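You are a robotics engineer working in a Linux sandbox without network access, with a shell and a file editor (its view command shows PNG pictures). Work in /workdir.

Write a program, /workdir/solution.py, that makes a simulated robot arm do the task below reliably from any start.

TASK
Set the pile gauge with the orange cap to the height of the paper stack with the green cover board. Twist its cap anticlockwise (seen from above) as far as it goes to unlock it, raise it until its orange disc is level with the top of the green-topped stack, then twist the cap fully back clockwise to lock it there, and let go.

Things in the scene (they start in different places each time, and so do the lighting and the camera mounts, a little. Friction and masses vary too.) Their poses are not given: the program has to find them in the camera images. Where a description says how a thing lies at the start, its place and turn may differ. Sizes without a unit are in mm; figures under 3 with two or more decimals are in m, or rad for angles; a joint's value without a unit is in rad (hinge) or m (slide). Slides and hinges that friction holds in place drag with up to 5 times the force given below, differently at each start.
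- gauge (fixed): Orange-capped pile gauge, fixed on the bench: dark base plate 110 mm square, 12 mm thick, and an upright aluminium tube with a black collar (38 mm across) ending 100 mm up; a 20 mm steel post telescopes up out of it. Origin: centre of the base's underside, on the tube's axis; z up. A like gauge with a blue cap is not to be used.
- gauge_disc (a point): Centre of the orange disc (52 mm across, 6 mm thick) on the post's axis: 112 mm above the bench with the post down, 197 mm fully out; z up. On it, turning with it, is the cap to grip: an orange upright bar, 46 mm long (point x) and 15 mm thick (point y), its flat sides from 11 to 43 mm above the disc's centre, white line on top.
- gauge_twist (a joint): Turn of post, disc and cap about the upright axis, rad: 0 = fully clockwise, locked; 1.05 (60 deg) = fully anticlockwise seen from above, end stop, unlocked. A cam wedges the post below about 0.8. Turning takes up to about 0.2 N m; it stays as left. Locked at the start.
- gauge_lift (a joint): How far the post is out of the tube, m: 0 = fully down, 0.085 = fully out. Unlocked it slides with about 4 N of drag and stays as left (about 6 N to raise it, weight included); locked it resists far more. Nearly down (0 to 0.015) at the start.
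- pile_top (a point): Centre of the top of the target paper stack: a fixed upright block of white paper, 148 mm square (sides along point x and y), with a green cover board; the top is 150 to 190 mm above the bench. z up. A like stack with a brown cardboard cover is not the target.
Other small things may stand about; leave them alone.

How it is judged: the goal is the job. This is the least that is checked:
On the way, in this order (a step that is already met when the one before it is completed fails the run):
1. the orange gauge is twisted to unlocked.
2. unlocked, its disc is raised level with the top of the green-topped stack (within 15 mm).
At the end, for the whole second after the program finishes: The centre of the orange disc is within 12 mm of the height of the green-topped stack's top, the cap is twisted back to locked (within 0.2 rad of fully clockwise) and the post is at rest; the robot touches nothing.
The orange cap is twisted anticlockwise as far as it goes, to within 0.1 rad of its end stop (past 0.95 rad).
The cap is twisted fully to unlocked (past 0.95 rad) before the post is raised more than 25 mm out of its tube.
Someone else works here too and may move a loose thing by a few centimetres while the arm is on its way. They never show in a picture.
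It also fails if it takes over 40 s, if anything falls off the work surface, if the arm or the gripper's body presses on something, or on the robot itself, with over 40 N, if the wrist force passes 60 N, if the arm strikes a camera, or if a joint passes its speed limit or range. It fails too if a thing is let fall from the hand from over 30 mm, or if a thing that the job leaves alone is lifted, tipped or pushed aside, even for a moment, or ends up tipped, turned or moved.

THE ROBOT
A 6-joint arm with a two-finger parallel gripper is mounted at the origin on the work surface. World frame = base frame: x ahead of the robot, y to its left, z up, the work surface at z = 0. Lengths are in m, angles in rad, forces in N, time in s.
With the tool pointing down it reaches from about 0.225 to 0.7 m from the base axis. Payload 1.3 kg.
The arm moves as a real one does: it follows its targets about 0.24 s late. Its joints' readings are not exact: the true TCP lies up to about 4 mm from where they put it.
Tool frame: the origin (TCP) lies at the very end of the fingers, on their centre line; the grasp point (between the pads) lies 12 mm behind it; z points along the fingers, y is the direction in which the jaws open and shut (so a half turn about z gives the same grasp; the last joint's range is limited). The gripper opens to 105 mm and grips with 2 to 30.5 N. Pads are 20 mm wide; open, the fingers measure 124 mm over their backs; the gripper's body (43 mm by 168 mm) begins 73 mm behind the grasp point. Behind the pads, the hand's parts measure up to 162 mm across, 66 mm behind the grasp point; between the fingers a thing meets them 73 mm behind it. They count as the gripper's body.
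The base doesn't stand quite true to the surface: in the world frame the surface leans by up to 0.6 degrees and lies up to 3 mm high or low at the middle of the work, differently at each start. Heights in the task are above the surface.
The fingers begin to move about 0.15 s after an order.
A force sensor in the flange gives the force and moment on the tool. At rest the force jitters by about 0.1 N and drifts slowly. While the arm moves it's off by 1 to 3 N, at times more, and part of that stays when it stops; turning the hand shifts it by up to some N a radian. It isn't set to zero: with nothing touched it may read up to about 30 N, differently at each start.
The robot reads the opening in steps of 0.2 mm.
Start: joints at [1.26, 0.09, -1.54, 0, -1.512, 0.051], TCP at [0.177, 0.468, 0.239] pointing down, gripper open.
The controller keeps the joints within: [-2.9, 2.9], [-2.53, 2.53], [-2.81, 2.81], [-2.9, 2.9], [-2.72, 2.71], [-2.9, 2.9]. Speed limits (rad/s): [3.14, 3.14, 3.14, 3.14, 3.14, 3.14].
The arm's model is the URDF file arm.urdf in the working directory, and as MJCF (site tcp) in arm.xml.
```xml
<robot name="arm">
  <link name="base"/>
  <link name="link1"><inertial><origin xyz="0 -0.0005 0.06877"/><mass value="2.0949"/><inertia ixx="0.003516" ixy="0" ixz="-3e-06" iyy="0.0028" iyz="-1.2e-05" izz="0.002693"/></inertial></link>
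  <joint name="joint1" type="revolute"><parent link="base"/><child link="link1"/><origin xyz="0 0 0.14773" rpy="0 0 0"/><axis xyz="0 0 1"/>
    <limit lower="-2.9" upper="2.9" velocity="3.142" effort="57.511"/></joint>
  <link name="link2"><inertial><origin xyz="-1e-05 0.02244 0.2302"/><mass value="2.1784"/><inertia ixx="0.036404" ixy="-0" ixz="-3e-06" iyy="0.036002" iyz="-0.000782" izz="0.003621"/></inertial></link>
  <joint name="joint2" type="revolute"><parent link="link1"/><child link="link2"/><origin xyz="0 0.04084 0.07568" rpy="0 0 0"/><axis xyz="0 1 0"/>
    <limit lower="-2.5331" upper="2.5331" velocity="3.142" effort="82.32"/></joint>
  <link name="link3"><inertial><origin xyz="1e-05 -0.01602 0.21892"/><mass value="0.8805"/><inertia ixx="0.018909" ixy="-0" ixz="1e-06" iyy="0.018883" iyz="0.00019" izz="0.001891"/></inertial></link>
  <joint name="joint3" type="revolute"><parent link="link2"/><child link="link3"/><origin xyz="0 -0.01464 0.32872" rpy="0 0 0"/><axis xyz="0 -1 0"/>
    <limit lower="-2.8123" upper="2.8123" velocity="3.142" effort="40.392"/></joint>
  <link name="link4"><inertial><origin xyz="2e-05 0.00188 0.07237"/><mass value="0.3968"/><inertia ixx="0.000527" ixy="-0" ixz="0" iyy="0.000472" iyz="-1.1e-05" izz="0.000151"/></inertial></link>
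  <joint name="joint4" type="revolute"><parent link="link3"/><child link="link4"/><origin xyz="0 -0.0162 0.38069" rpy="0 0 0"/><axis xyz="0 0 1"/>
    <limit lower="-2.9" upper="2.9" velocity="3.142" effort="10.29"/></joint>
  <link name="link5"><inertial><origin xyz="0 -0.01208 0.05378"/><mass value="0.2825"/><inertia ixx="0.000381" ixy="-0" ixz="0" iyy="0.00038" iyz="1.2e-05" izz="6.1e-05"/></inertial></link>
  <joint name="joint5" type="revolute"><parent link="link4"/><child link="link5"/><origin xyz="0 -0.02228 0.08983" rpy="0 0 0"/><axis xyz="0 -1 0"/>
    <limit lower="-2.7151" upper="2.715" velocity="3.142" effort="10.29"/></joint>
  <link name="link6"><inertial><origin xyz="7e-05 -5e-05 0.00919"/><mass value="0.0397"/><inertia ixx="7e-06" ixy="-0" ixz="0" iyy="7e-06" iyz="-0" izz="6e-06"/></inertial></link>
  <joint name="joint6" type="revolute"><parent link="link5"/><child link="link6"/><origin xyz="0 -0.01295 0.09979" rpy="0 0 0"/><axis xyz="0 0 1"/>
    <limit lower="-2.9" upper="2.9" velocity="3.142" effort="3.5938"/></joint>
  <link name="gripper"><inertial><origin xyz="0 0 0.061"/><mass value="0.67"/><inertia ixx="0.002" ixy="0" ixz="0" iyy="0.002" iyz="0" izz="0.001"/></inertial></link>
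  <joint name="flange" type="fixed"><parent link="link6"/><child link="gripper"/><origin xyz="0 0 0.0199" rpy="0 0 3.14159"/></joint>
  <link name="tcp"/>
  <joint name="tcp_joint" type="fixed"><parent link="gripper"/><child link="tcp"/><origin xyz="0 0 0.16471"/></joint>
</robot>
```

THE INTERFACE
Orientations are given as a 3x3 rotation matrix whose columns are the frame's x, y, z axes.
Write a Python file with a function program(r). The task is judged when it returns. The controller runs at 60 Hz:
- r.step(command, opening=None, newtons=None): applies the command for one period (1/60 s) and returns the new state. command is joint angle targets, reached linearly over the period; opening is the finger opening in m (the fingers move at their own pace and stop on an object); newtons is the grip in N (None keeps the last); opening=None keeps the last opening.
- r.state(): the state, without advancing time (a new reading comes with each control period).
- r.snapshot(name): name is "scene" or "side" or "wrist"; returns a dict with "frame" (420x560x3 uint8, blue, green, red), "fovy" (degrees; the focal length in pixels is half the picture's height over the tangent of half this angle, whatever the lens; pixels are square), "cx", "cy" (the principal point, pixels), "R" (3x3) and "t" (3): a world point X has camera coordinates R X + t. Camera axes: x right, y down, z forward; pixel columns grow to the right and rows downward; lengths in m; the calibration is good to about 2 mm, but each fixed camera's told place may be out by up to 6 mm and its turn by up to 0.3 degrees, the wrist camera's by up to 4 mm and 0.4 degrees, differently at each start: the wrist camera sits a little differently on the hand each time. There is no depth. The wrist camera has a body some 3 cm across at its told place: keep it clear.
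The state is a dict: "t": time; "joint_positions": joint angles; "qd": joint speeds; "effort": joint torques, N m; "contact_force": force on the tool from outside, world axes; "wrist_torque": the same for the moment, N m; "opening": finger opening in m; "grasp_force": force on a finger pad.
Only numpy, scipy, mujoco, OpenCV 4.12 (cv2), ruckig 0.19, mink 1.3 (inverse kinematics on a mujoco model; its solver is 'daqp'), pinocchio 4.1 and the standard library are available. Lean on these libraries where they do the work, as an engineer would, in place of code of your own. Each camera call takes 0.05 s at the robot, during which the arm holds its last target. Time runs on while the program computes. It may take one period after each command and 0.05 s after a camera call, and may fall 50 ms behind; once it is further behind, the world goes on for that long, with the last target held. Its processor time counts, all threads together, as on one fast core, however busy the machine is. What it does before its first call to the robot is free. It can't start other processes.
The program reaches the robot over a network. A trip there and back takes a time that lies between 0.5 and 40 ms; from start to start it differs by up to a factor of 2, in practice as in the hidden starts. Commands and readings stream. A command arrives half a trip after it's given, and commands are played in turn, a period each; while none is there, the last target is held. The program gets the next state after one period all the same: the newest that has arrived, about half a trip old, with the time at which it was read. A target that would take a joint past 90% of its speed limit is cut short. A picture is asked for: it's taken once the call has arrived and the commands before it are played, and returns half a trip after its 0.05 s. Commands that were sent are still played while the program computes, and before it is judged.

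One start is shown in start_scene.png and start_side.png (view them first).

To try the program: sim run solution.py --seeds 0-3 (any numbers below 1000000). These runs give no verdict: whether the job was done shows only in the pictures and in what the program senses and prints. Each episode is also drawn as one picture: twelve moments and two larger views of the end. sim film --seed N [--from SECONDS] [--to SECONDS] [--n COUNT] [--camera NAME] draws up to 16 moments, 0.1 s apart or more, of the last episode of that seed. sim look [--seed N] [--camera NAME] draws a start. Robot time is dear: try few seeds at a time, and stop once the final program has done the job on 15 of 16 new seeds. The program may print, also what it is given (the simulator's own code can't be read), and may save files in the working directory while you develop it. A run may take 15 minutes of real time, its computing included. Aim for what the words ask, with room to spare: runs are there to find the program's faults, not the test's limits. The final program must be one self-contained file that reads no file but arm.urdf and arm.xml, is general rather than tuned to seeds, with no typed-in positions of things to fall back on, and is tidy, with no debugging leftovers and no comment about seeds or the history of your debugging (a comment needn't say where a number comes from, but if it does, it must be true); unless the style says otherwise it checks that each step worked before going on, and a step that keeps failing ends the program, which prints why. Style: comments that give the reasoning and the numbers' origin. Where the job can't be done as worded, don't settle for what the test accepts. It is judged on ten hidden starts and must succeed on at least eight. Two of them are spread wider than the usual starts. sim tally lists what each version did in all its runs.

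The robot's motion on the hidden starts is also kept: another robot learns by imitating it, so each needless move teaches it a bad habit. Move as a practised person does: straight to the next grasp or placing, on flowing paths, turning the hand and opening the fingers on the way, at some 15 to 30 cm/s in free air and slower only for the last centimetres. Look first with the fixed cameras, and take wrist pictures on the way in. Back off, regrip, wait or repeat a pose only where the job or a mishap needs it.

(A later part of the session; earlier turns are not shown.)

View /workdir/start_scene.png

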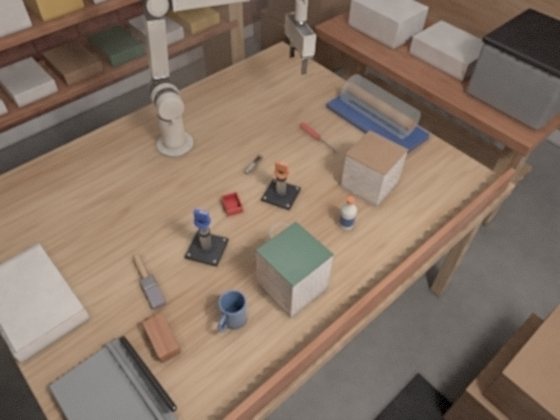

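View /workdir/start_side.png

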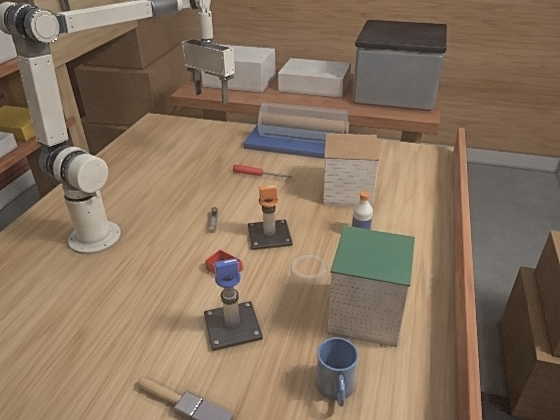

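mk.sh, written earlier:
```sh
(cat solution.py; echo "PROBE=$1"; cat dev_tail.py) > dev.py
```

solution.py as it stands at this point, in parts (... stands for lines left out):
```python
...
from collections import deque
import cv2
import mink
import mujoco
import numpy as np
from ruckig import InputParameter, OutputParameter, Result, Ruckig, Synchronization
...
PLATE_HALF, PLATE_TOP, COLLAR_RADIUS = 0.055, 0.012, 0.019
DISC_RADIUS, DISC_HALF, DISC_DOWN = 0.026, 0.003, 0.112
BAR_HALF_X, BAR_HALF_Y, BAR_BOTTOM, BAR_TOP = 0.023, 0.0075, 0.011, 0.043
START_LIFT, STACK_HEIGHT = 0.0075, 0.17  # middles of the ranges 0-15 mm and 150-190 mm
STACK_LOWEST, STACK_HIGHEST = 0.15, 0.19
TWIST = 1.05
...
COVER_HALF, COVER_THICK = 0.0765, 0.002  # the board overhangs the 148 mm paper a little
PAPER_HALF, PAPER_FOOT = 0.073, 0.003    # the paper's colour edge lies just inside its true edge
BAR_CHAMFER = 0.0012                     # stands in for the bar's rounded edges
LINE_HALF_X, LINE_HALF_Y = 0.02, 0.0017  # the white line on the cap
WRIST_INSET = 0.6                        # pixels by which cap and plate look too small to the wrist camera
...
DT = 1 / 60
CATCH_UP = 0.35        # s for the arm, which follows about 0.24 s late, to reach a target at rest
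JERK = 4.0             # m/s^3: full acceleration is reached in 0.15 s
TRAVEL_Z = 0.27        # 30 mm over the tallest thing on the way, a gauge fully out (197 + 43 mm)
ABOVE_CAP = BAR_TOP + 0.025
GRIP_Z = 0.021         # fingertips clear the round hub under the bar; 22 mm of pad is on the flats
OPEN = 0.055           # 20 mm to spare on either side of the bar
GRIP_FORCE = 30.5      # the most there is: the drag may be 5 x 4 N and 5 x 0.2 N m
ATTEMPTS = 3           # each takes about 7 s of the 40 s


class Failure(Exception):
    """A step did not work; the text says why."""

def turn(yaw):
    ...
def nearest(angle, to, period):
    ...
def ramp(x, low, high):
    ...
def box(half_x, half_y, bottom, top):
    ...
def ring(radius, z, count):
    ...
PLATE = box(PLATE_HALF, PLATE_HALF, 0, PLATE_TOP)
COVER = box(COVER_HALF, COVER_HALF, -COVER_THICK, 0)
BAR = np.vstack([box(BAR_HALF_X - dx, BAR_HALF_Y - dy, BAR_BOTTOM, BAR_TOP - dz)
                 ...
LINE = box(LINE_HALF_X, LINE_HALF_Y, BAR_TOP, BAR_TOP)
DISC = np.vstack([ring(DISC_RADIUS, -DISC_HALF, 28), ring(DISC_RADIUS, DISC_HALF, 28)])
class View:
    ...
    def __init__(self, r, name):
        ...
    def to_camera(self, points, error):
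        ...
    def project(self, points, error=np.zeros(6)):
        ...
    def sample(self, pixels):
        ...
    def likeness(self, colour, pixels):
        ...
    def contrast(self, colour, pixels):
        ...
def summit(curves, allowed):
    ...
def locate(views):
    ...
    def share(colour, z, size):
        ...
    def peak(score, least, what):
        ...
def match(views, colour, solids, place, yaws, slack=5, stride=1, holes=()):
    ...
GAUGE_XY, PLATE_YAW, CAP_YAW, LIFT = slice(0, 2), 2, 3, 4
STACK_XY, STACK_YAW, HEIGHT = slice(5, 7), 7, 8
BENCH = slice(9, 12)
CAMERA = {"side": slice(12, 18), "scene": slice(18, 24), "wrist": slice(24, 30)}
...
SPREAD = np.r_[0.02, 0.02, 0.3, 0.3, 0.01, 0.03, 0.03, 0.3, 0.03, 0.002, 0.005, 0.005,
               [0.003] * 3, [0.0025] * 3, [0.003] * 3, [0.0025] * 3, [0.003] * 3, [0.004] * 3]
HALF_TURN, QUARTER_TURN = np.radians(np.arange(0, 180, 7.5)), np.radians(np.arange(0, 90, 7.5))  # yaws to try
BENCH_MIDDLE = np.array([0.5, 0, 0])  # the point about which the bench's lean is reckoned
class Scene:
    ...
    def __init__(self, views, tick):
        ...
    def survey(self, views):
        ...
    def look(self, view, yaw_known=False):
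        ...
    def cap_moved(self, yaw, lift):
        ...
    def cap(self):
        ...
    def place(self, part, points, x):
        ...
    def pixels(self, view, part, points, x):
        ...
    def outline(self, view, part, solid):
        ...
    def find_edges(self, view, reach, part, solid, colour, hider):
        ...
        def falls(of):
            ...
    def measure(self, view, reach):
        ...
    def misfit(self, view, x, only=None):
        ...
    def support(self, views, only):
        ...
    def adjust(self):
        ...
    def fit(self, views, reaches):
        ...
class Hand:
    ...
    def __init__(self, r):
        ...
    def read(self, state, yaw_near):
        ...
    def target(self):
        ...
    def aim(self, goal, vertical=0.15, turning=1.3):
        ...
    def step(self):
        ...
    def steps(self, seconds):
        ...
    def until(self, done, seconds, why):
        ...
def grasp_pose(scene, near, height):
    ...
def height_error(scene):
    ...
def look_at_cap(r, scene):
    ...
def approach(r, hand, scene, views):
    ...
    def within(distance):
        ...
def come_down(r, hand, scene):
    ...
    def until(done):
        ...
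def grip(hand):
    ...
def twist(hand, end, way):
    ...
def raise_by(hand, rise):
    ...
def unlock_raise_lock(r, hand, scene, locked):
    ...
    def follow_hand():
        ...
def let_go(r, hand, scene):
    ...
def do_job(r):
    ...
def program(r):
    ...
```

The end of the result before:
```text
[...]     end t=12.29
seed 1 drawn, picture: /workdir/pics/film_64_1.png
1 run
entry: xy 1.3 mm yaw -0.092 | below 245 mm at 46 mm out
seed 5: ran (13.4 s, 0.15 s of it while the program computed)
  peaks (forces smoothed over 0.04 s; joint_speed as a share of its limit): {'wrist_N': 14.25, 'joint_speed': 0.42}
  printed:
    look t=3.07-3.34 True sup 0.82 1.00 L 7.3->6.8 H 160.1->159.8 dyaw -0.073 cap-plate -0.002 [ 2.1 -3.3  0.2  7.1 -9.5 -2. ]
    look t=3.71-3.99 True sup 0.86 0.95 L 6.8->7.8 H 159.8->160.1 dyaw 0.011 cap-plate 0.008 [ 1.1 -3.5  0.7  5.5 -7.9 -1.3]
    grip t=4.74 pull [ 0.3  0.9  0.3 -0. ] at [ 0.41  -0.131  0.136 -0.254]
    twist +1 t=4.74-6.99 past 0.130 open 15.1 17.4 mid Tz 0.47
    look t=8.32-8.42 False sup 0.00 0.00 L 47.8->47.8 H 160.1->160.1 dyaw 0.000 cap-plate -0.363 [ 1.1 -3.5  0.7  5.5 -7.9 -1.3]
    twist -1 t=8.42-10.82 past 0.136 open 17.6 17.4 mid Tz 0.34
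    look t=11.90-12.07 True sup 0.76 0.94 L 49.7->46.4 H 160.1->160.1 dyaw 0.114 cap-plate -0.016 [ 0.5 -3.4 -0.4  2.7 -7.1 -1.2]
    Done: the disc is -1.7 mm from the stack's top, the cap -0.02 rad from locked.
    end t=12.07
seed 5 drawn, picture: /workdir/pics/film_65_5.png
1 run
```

```bash
cd /workdir; sed 's/^GRIP_FORCE = 30.5/GRIP_FORCE = 3.0/' dev.py > dev_weak.py; sim run dev_weak.py --seeds 5 | grep -v "look t"; awk 'length>120' solution.py; sed -n '/^def look_at_cap/,$p' solution.py
```

```text
seed 5: ran (17.03 s, 0.06 s of it while the program computed)
  peaks (forces smoothed over 0.04 s; joint_speed as a share of its limit): {'wrist_N': 14.6, 'joint_speed': 0.42}
  printed:
    grip t=4.65 pull [0.2 0.7 0.3 0.1] at [ 0.41  -0.131  0.136 -0.254]
    twist +1 t=4.65-7.82 past 0.337 open 15.4 22.3 mid Tz 0.58
    Giving up: the wrist camera doesn't show the cap where it should be.
    end t=15.71
seed 5 drawn, picture: /workdir/pics/film_66_5.png
1 run
def look_at_cap(r, scene):
    if not any(scene.look(View(r, "wrist")) for _ in range(ATTEMPTS)):
        raise Failure("the wrist camera doesn't show the cap where it should be")


def approach(r, hand, scene, views):
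    """Fly to above the cap, measuring on the way.  Returns with the hand still coming down."""
    # Of the two equal grasps, take the one that keeps the last joint near zero in mid twist.
    x, y = scene.x[GAUGE_XY]
    goal = grasp_pose(scene, np.arctan2(y, x) - TWIST / 2, ABOVE_CAP)
    hand.opening = OPEN
    hand.aim([*goal[:2], TRAVEL_Z, goal[3]])
    scene.survey(views)
    goal = grasp_pose(scene, goal[3], ABOVE_CAP)
    hand.aim([*goal[:2], TRAVEL_Z, goal[3]])

    def within(distance):
        hand.until(lambda: np.linalg.norm(hand.target[:2] - goal[:2]) < distance, 6,
                   "the hand doesn't get to the gauge")

    within(0.10)  # starting down from here, the hand is nearly over its own gauge before it is low
    hand.aim(goal)
    within(0.02)
    look_at_cap(r, scene)


def come_down(r, hand, scene):
    """Bring the fingers down astride the bar, slowly for the last 3 cm.  Returns the bar's yaw."""
    goal = grasp_pose(scene, hand.plan.target_position[3], GRIP_Z)
    unloaded = hand.force[2]

    def until(done):
        hand.until(lambda: done() or hand.force[2] - unloaded > 10, 3, "the hand doesn't get down to the cap")
        if not done():  # 10 N is well above the 3 N by which the sensor is out in motion
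            raise Failure("the fingers landed on the cap")

    hand.aim(goal)
    until(lambda: hand.target[2] < goal[2] + 0.03)
    hand.aim(goal, vertical=0.07)
    if scene.look(View(r, "wrist")):  # nearer and steadier than the last picture, so more exact
        goal = grasp_pose(scene, goal[3], GRIP_Z)
        hand.aim(goal, vertical=0.07)
    # The jaws need 0.35 s to reach the bar, by when the last 4 mm are done.
    until(lambda: np.linalg.norm(hand.pose[:3] - goal[:3]) < 0.004)
    return goal[3]


def grip(hand):
    hand.opening = 0
    thickness = 2 * BAR_HALF_Y  # the hub under the bar would hold the jaws 7 mm wider
    hand.until(lambda: hand.state["grasp_force"] > GRIP_FORCE / 2 and abs(hand.state["opening"] - thickness) < 0.004,
               1, "the jaws don't shut on the bar's flat sides")


def twist(hand, end, way):
    """Turn the cap (way: +1 anticlockwise) to its stop, expected at the hand yaw end, and feel for it."""
    # Turn about where the hand really is: the fixed gauge has pulled it onto its axis, and any
    # other target would only strain the arm.
    place = hand.pose[:3].copy()
    hand.aim([*place, end + way * 0.05])  # enough to load the stop, with the yaw known to about 0.02 rad
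    running, width, waited = -way * hand.torque, hand.state["opening"], 0
    for _ in hand.steps(5):
        left, torque = way * (end - hand.pose[3]), -way * hand.torque
        if left > 0.08:
            # Friction differs at each start and the sensor's zero shifts as the hand turns, so
            # the stop is judged against the running torque.
            running, width = running + 0.3 * (torque - running), hand.state["opening"]
            if width > 2 * BAR_HALF_Y + 0.006:  # the bar is some 0.3 rad askew between the 20 mm pads
                raise Failure("the cap jams before its stop")
        elif left < 0.03 and (torque - running > 0.25 or hand.state["opening"] - width > 0.002):
            # The torque has jumped (a stop adds about 0.7 N m), or the bar is prising the jaws
            # apart.  Press no harder.
            hand.aim([*place, hand.pose[3]])
            return
        waited += DT * hand.arrived
        if waited > CATCH_UP:  # the arm has caught up and there is no stop yet: feel on
            hand.aim([*place, end + way * 0.35], turning=0.25)
    raise Failure("the cap's end stop can't be felt")


def raise_by(hand, rise):
    """Move the gripped post up by rise, as the joints' readings have it.

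    The joints give under the post's drag, so that the hand sags by 5 to 10 mm and pulls towards
    the base.  The sag is the gap between the height that the targets sent so far call for and
    the real one.  The target runs past the goal by that much and at once turns back to it: were
    it to linger there, the servos would take up the sag and overshoot.
    """
    # From recorded lifts: the loaded arm follows with a delay and two equal lags (s), and the
    # pull is cancelled by this shift (m) per newton of drag.
    delay, lag, outwards_per_newton = 0.175, 0.078, 0.00017
    speed = np.clip(2.5 * abs(rise), 0.015, 0.06)  # slow enough that the lag doesn't use up a short move
    braking = speed * (np.sqrt(speed / JERK) - 0.045)  # the distance to brake, less what the lags round off
    way = np.sign(rise)
    goal = np.r_[hand.pose[:3] + (0, 0, rise), hand.plan.target_position[3]]
    outwards = goal[:2] / np.linalg.norm(goal[:2])
    lagging = due = hand.target[2]
    sent, share = deque([due] * round(delay / DT)), 1 - np.exp(-DT / lag)
    start, before, turned, waited = hand.pose[2], hand.force, False, 0
    hand.aim(goal + (0, 0, way * 0.04, 0), vertical=speed)
    try:
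        for _ in hand.steps(4):
            load = before - hand.force
            if np.linalg.norm(load) > 45:  # the worst drag is 22 N, the wrist's limit 60 N
                raise Failure("the post is stuck")
            hand.brace = outwards * outwards_per_newton * load[2]
            sent.append(hand.target[2])
            lagging += share * (sent.popleft() - lagging)
            due += share * (lagging - due)
            sag, sliding = due - hand.pose[2], way * (hand.pose[2] - start) > 0.0005
            if sliding and not turned and way * (goal[2] + sag - hand.target[2]) < braking:
                hand.aim(goal, vertical=speed)
                turned = True
            waited += DT * (turned and hand.arrived)
            if way * (goal[2] - hand.pose[2]) < 0.002 or waited > CATCH_UP:
                return
        raise Failure("the post doesn't come to its height")
    except Failure:
        goal[2] = hand.pose[2]
        raise
    finally:  # take the strain off; the post stays as left
        hand.aim(goal, vertical=speed)
        hand.brace = np.zeros(2)


def unlock_raise_lock(r, hand, scene, locked):
    """Work the gripped cap.  locked is the hand's yaw with the cap fully clockwise."""
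    held = hand.pose[2] - scene.x[LIFT]

    def follow_hand():
        scene.cap_moved(hand.pose[3], hand.pose[2] - held)

    try:
        twist(hand, locked + TWIST, +1)
        for _ in range(ATTEMPTS):
            raise_by(hand, height_error(scene))
            # The joints measure the rise best, but only the camera can tell if the bar slipped in
            # the fingers.  It scatters by about 1.5 mm, so less than 5 mm isn't taken for a slip.
            view = View(r, "wrist")
            hand.step()  # for a reading as new as the picture
            follow_hand()
            expected = scene.x[LIFT]
            if scene.look(view, yaw_known=True) and abs(expected - scene.x[LIFT]) > 0.005:
                held += expected - scene.x[LIFT]
            follow_hand()
            if -0.005 < height_error(scene) < 0.003:  # easing it up is quick; down, the sag must reverse first
                break
        # If the height is still out, the look after letting go says so; it is left locked either way.
        twist(hand, locked, -1)
    finally:
        follow_hand()


def let_go(r, hand, scene):
    """Open, rise clear of the cap, and measure it on the way up."""
    here = hand.pose.copy()
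    hand.aim(here)
    hand.opening = OPEN
    hand.until(lambda: hand.state["opening"] > 2 * BAR_HALF_Y + 0.01, 1, "the jaws don't open")
    clear = here + (0, 0, ABOVE_CAP - GRIP_Z + 0.01, 0)
    hand.aim(clear)
    hand.until(lambda: hand.pose[2] > clear[2] - 0.01, 2, "the hand doesn't rise")
    look_at_cap(r, scene)


def do_job(r):
    hand = Hand(r)
    views = [View(r, "side"), View(r, "scene")]
    scene = Scene(views, hand.step)
    approach(r, hand, scene, views)
    locked = None
    for _ in range(ATTEMPTS):
        problem = None
        try:
            yaw = come_down(r, hand, scene)
            locked = yaw if locked is None else locked  # the cap is locked at the start
            grip(hand)
            unlock_raise_lock(r, hand, scene, locked)
        except Failure as failure:
            problem = failure
        let_go(r, hand, scene)
        if not problem:
            above, twisted = -height_error(scene), nearest(scene.cap()[1] - locked, 0, np.pi)
            result = f"the disc is {above * 1000:+.1f} mm from the stack's top, the cap {twisted:+.2f} rad from locked"
            # Of the 12 mm and 0.2 rad allowed, 5 mm and 0.1 rad are kept for errors of measurement.
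            if abs(above) < 0.007 and abs(twisted) < 0.1:
                print(f"Done: {result}.")
                return
            problem = Failure(result)
        print(f"Attempt failed: {problem}.")
    raise problem


def program(r):
    try:
        do_job(r)
    except Failure as failure:
        print(f"Giving up: {failure}.")
```

```bash
cd /workdir; python - <<'E'
s=open('solution.py').read()
def rep(a,b):
    global s
    assert s.count(a)==1,a
    s=s.replace(a,b)
i=s.index('def look_at_cap');j=s.index('def approach');s=s[:i]+s[j:]
rep('''    within(0.02)
    look_at_cap(r, scene)
''','''    within(0.02)
    if not any(scene.look(View(r, "wrist")) for _ in range(ATTEMPTS)):  # the first may be blurred by the motion
        raise Failure("the wrist camera doesn't show the cap where the fixed cameras put it")
''')
rep('''    look_at_cap(r, scene)
''','''    # The post is where the hand left it, or lower if the fingers slipped up the bar.
    yaw, expected = scene.x[CAP_YAW], scene.x[LIFT]
    for lift in np.linspace(expected, 0, 5):
        scene.cap_moved(yaw, lift)
        if scene.look(View(r, "wrist")):
            return
    raise Failure("the wrist camera doesn't show how the cap was left")
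''')
i=s.index('    for _ in range(ATTEMPTS):\n        problem = None');j=s.index('def program')
s=s[:i]+'''    for _ in range(ATTEMPTS):
        try:
            yaw = come_down(r, hand, scene)
            locked = yaw if locked is None else locked  # the cap is locked at the start
            grip(hand)
            unlock_raise_lock(r, hand, scene, locked)
        except Failure as failure:
            print(f"Attempt failed: {failure}.")
            let_go(r, hand, scene)
            continue
        let_go(r, hand, scene)
        above, twisted = -height_error(scene), nearest(scene.cap()[1] - locked, 0, np.pi)
        result = f"the disc is {above * 1000:+.1f} mm from the stack's top, the cap {twisted:+.2f} rad from locked"
        # Of the 12 mm and 0.2 rad allowed, 5 mm and 0.1 rad are kept for errors of measurement.
        if abs(above) < 0.007 and abs(twisted) < 0.1:
            print(f"Done: {result}.")
            return
        print(f"Attempt failed: {result}.")
    raise Failure(f"all {ATTEMPTS} attempts failed")


'''+s[j:]
open('solution.py','w').write(s)
E
sh mk.sh 0; sed 's/^GRIP_FORCE = 30.5/GRIP_FORCE = 3.0/' dev.py > dev_weak.py; sim run dev_weak.py --seeds 5 | grep -vE "twist|peaks"; sim run solution.py --seeds 1000-1007 | grep -v printed
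```

```text
seed 5: ran (21.12 s, 0.09 s of it while the program computed)
  printed:
    look t=3.01-3.28 True sup 0.84 0.96 L 7.3->6.8 H 160.1->159.8 dyaw -0.072 cap-plate -0.002 [ 2.1 -3.3  0.2  7.1 -9.5 -2. ]
    look t=3.65-3.93 True sup 0.86 0.97 L 6.8->7.7 H 159.8->160.0 dyaw 0.009 cap-plate 0.007 [ 1.1 -3.5  0.7  5.5 -7.9 -1.3]
    grip t=4.68 pull [0.2 0.7 0.3 0.1] at [ 0.41  -0.131  0.136 -0.254]
    look t=8.93-9.03 False sup 0.00 0.00 L 49.1->49.1 H 160.0->160.0 dyaw 0.000 cap-plate -0.174 [ 1.1 -3.5  0.7  5.5 -7.9 -1.3]
    Attempt failed: the cap's end stop can't be felt.
    look t=15.21-15.38 False sup 0.00 0.00 L 50.0->50.0 H 160.0->160.0 dyaw 0.000 cap-plate -0.344 [ 1.1 -3.5  0.7  5.5 -7.9 -1.3]
    look t=15.38-15.57 False sup 0.00 0.00 L 37.5->37.5 H 160.0->160.0 dyaw 0.000 cap-plate -0.344 [ 1.1 -3.5  0.7  5.5 -7.9 -1.3]
    look t=15.57-15.74 True sup 0.51 0.89 L 25.0->6.1 H 160.0->160.0 dyaw 0.242 cap-plate -0.102 [ 0.2 -2.  -0.3  4.4 -7.2 -1.2]
    look t=16.43-16.60 False sup 0.00 0.00 L 6.1->6.1 H 160.0->160.0 dyaw 0.000 cap-plate -0.102 [ 0.2 -2.  -0.3  4.4 -7.2 -1.2]
    Attempt failed: the jaws don't shut on the bar's flat sides.
    look t=18.92-19.09 False sup 0.00 0.00 L 6.1->6.1 H 160.0->160.0 dyaw 0.000 cap-plate -0.102 [ 0.2 -2.  -0.3  4.4 -7.2 -1.2]
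    look t=19.09-19.27 False sup 0.00 0.00 L 4.6->4.6 H 160.0->160.0 dyaw 0.000 cap-plate -0.102 [ 0.2 -2.  -0.3  4.4 -7.2 -1.2]
    look t=19.27-19.45 False sup 0.00 0.00 L 3.0->3.0 H 160.0->160.0 dyaw 0.000 cap-plate -0.102 [ 0.2 -2.  -0.3  4.4 -7.2 -1.2]
    look t=19.45-19.62 False sup 0.00 0.00 L 1.5->1.5 H 160.0->160.0 dyaw 0.000 cap-plate -0.102 [ 0.2 -2.  -0.3  4.4 -7.2 -1.2]
    look t=19.62-19.80 False sup 0.00 0.00 L 0.0->0.0 H 160.0->160.0 dyaw 0.000 cap-plate -0.102 [ 0.2 -2.  -0.3  4.4 -7.2 -1.2]
    Giving up: the wrist camera doesn't show how the cap was left.
    end t=19.80
seed 5 drawn, picture: /workdir/pics/film_67_5.png
1 run
seed 1000: ran (12.1 s, 0.05 s of it while the program computed)
  peaks (forces smoothed over 0.04 s; joint_speed as a share of its limit): {'wrist_N': 18.36, 'joint_speed': 0.42}
    Done: the disc is -0.5 mm from the stack's top, the cap -0.01 rad from locked.
seed 1001: ran (11.94 s, 0.06 s of it while the program computed)
  peaks (forces smoothed over 0.04 s; joint_speed as a share of its limit): {'wrist_N': 20.8, 'joint_speed': 0.41}
    Done: the disc is -2.8 mm from the stack's top, the cap +0.02 rad from locked.
seed 1002: ran (12.75 s, 0.07 s of it while the program computed)
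  peaks (forces smoothed over 0.04 s; joint_speed as a share of its limit): {'wrist_N': 21.13, 'joint_speed': 0.41}
    Done: the disc is -1.0 mm from the stack's top, the cap +0.02 rad from locked.
seed 1003: ran (10.75 s, 0.06 s of it while the program computed)
  peaks (forces smoothed over 0.04 s; joint_speed as a share of its limit): {'wrist_N': 20.28, 'joint_speed': 0.41}
    Done: the disc is -2.0 mm from the stack's top, the cap -0.01 rad from locked.
seed 1004: ran (10.78 s)
  peaks (forces smoothed over 0.04 s; joint_speed as a share of its limit): {'wrist_N': 19.53, 'joint_speed': 0.41}
    Done: the disc is -0.5 mm from the stack's top, the cap +0.00 rad from locked.
seed 1005: ran (11.17 s)
  peaks (forces smoothed over 0.04 s; joint_speed as a share of its limit): {'wrist_N': 19.77, 'joint_speed': 0.42}
    Done: the disc is -1.3 mm from the stack's top, the cap +0.00 rad from locked.
seed 1006: ran (12.77 s, 0.05 s of it while the program computed)
  peaks (forces smoothed over 0.04 s; joint_speed as a share of its limit): {'wrist_N': 14.37, 'joint_speed': 0.41}
    Done: the disc is -2.1 mm from the stack's top, the cap -0.01 rad from locked.
seed 1007: ran (12.32 s, 0.05 s of it while the program computed)
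  peaks (forces smoothed over 0.04 s; joint_speed as a share of its limit): {'wrist_N': 11.03, 'joint_speed': 0.42}
    Done: the disc is -2.1 mm from the stack's top, the cap +0.01 rad from locked.
seed 1000 drawn, picture: /workdir/pics/film_75_1000.png
seed 1001 drawn, picture: /workdir/pics/film_75_1001.png
seed 1002 drawn, picture: /workdir/pics/film_75_1002.png
seed 1003 drawn, picture: /workdir/pics/film_75_1003.png
seed 1004 drawn, picture: /workdir/pics/film_75_1004.png
seed 1005 drawn, picture: /workdir/pics/film_75_1005.png
seed 1006 drawn, picture: /workdir/pics/film_75_1006.png
seed 1007 drawn, picture: /workdir/pics/film_75_1007.png
8 run
```

```bash
cd /workdir; sim run solution.py --seeds 1008-1015 | grep -v printed; sim tally solution.py | tail -20
```

View /workdir/pics/film_75_1002.png

```text
seed 1008: ran (11.07 s)
  peaks (forces smoothed over 0.04 s; joint_speed as a share of its limit): {'wrist_N': 10.83, 'joint_speed': 0.42}
    Done: the disc is +4.0 mm from the stack's top, the cap +0.00 rad from locked.
seed 1009: ran (10.35 s, 0.1 s of it while the program computed)
  peaks (forces smoothed over 0.04 s; joint_speed as a share of its limit): {'wrist_N': 13.68, 'joint_speed': 0.42}
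    Done: the disc is +0.1 mm from the stack's top, the cap +0.01 rad from locked.
seed 1010: ran (13.4 s)
  peaks (forces smoothed over 0.04 s; joint_speed as a share of its limit): {'wrist_N': 18.39, 'joint_speed': 0.41}
    Done: the disc is -0.4 mm from the stack's top, the cap +0.03 rad from locked.
seed 1011: ran (12.77 s, 0.11 s of it while the program computed)
  peaks (forces smoothed over 0.04 s; joint_speed as a share of its limit): {'wrist_N': 20.9, 'joint_speed': 0.41}
    Done: the disc is -2.5 mm from the stack's top, the cap +0.01 rad from locked.
seed 1012: ran (11.12 s, 0.07 s of it while the program computed)
  peaks (forces smoothed over 0.04 s; joint_speed as a share of its limit): {'wrist_N': 20.83, 'joint_speed': 0.42}
    Done: the disc is -2.3 mm from the stack's top, the cap -0.01 rad from locked.
seed 1013: ran (10.42 s)
  peaks (forces smoothed over 0.04 s; joint_speed as a share of its limit): {'wrist_N': 18.85, 'joint_speed': 0.42}
    Done: the disc is -3.9 mm from the stack's top, the cap -0.00 rad from locked.
seed 1014: ran (12.13 s, 0.08 s of it while the program computed)
  peaks (forces smoothed over 0.04 s; joint_speed as a share of its limit): {'wrist_N': 21.53, 'joint_speed': 0.41}
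    Done: the disc is -1.6 mm from the stack's top, the cap +0.01 rad from locked.
seed 1015: ran (12.46 s, 0.05 s of it while the program computed)
  peaks (forces smoothed over 0.04 s; joint_speed as a share of its limit): {'wrist_N': 18.49, 'joint_speed': 0.41}
    Done: the disc is +1.1 mm from the stack's top, the cap -0.02 rad from locked.
seed 1008 drawn, picture: /workdir/pics/film_83_1008.png
seed 1009 drawn, picture: /workdir/pics/film_83_1009.png
seed 1010 drawn, picture: /workdir/pics/film_83_1010.png
seed 1011 drawn, picture: /workdir/pics/film_83_1011.png
seed 1012 drawn, picture: /workdir/pics/film_83_1012.png
seed 1013 drawn, picture: /workdir/pics/film_83_1013.png
seed 1014 drawn, picture: /workdir/pics/film_83_1014.png
seed 1015 drawn, picture: /workdir/pics/film_83_1015.png
8 run
versions 1-2: 26 runs
version 3, dev.py: 3 runs, on seeds 0-2; peak wrist force 21 N, highest fall 0 mm, largest shift of a thing to be left alone 0 mm
version 4, dev.py: 6 runs, on seeds 0-5; peak wrist force 22 N, highest fall 0 mm, largest shift of a thing to be left alone 0 mm
version 5, dev.py: 6 runs, on seeds 6-11; peak wrist force 22 N, highest fall 0 mm, largest shift of a thing to be left alone 0 mm
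version 6, dev.py: 6 runs, on seeds 6-11; peak wrist force 22 N, highest fall 0 mm, largest shift of a thing to be left alone 0 mm
version 7, dev.py: 2 runs, on seeds 10-11; peak wrist force 20 N, highest fall 0 mm, largest shift of a thing to be left alone 0 mm
version 8, dev.py: 6 runs, on seeds 9-14; peak wrist force 20 N, highest fall 0 mm, largest shift of a thing to be left alone 0 mm
version 9, dev.py: 8 runs, on seeds 9-16; peak wrist force 22 N, highest fall 0 mm, largest shift of a thing to be left alone 0 mm
version 10, dev_flip.py: 1 runs, on seeds 1; peak wrist force 22 N, highest fall 0 mm, largest shift of a thing to be left alone 0 mm
version 11, dev_weak.py: 1 runs, on seeds 5; peak wrist force 14 N, highest fall 0 mm, largest shift of a thing to be left alone 0 mm
version 12, dev_weak.py: 1 runs, on seeds 5; peak wrist force 15 N, highest fall 0 mm, largest shift of a thing to be left alone 0 mm
version 13, dev_weak.py: 1 runs, on seeds 5; peak wrist force 14 N, highest fall 0 mm, largest shift of a thing to be left alone 0 mm
version 14, solution.py as it stands: 16 runs, on seeds 1000-1015; peak wrist force 22 N, highest fall 0 mm, largest shift of a thing to be left alone 0 mm
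```

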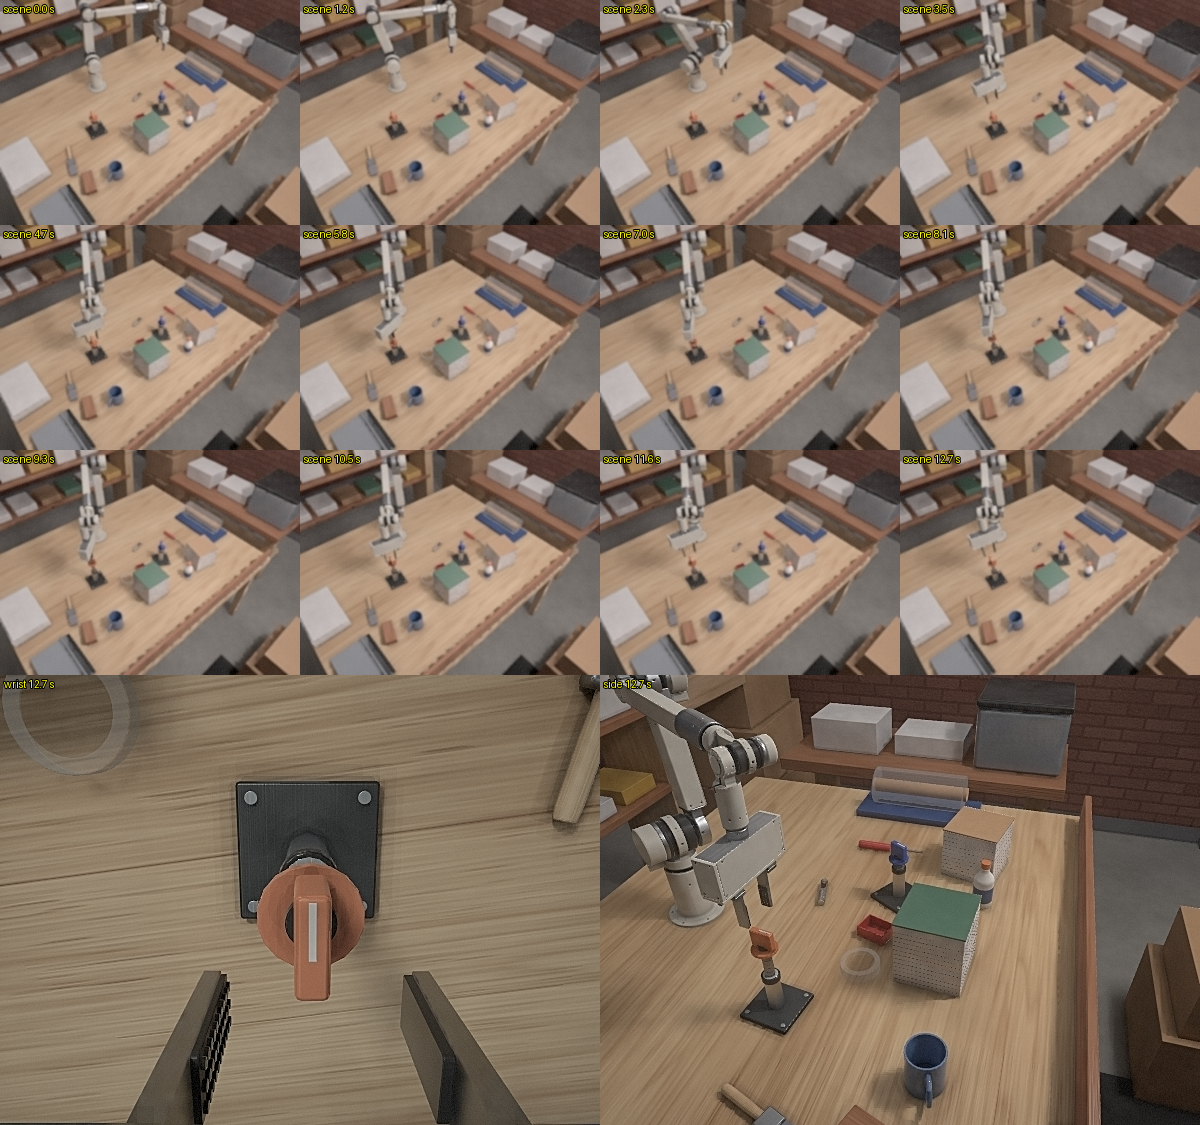

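```bash
cd /workdir; mkdir -p dev_files; for f in *.py mk.sh data; do [ "$f" != solution.py ] && mv "$f" dev_files/; done; rm -rf __pycache__; ls; grep -niE "seed|debug|pickle|open\(" solution.py; wc -l solution.py
```

```text
arm.urdf
arm.xml
dev_files
pics
solution.py
start_scene.png
start_side.png
671 solution.py
```

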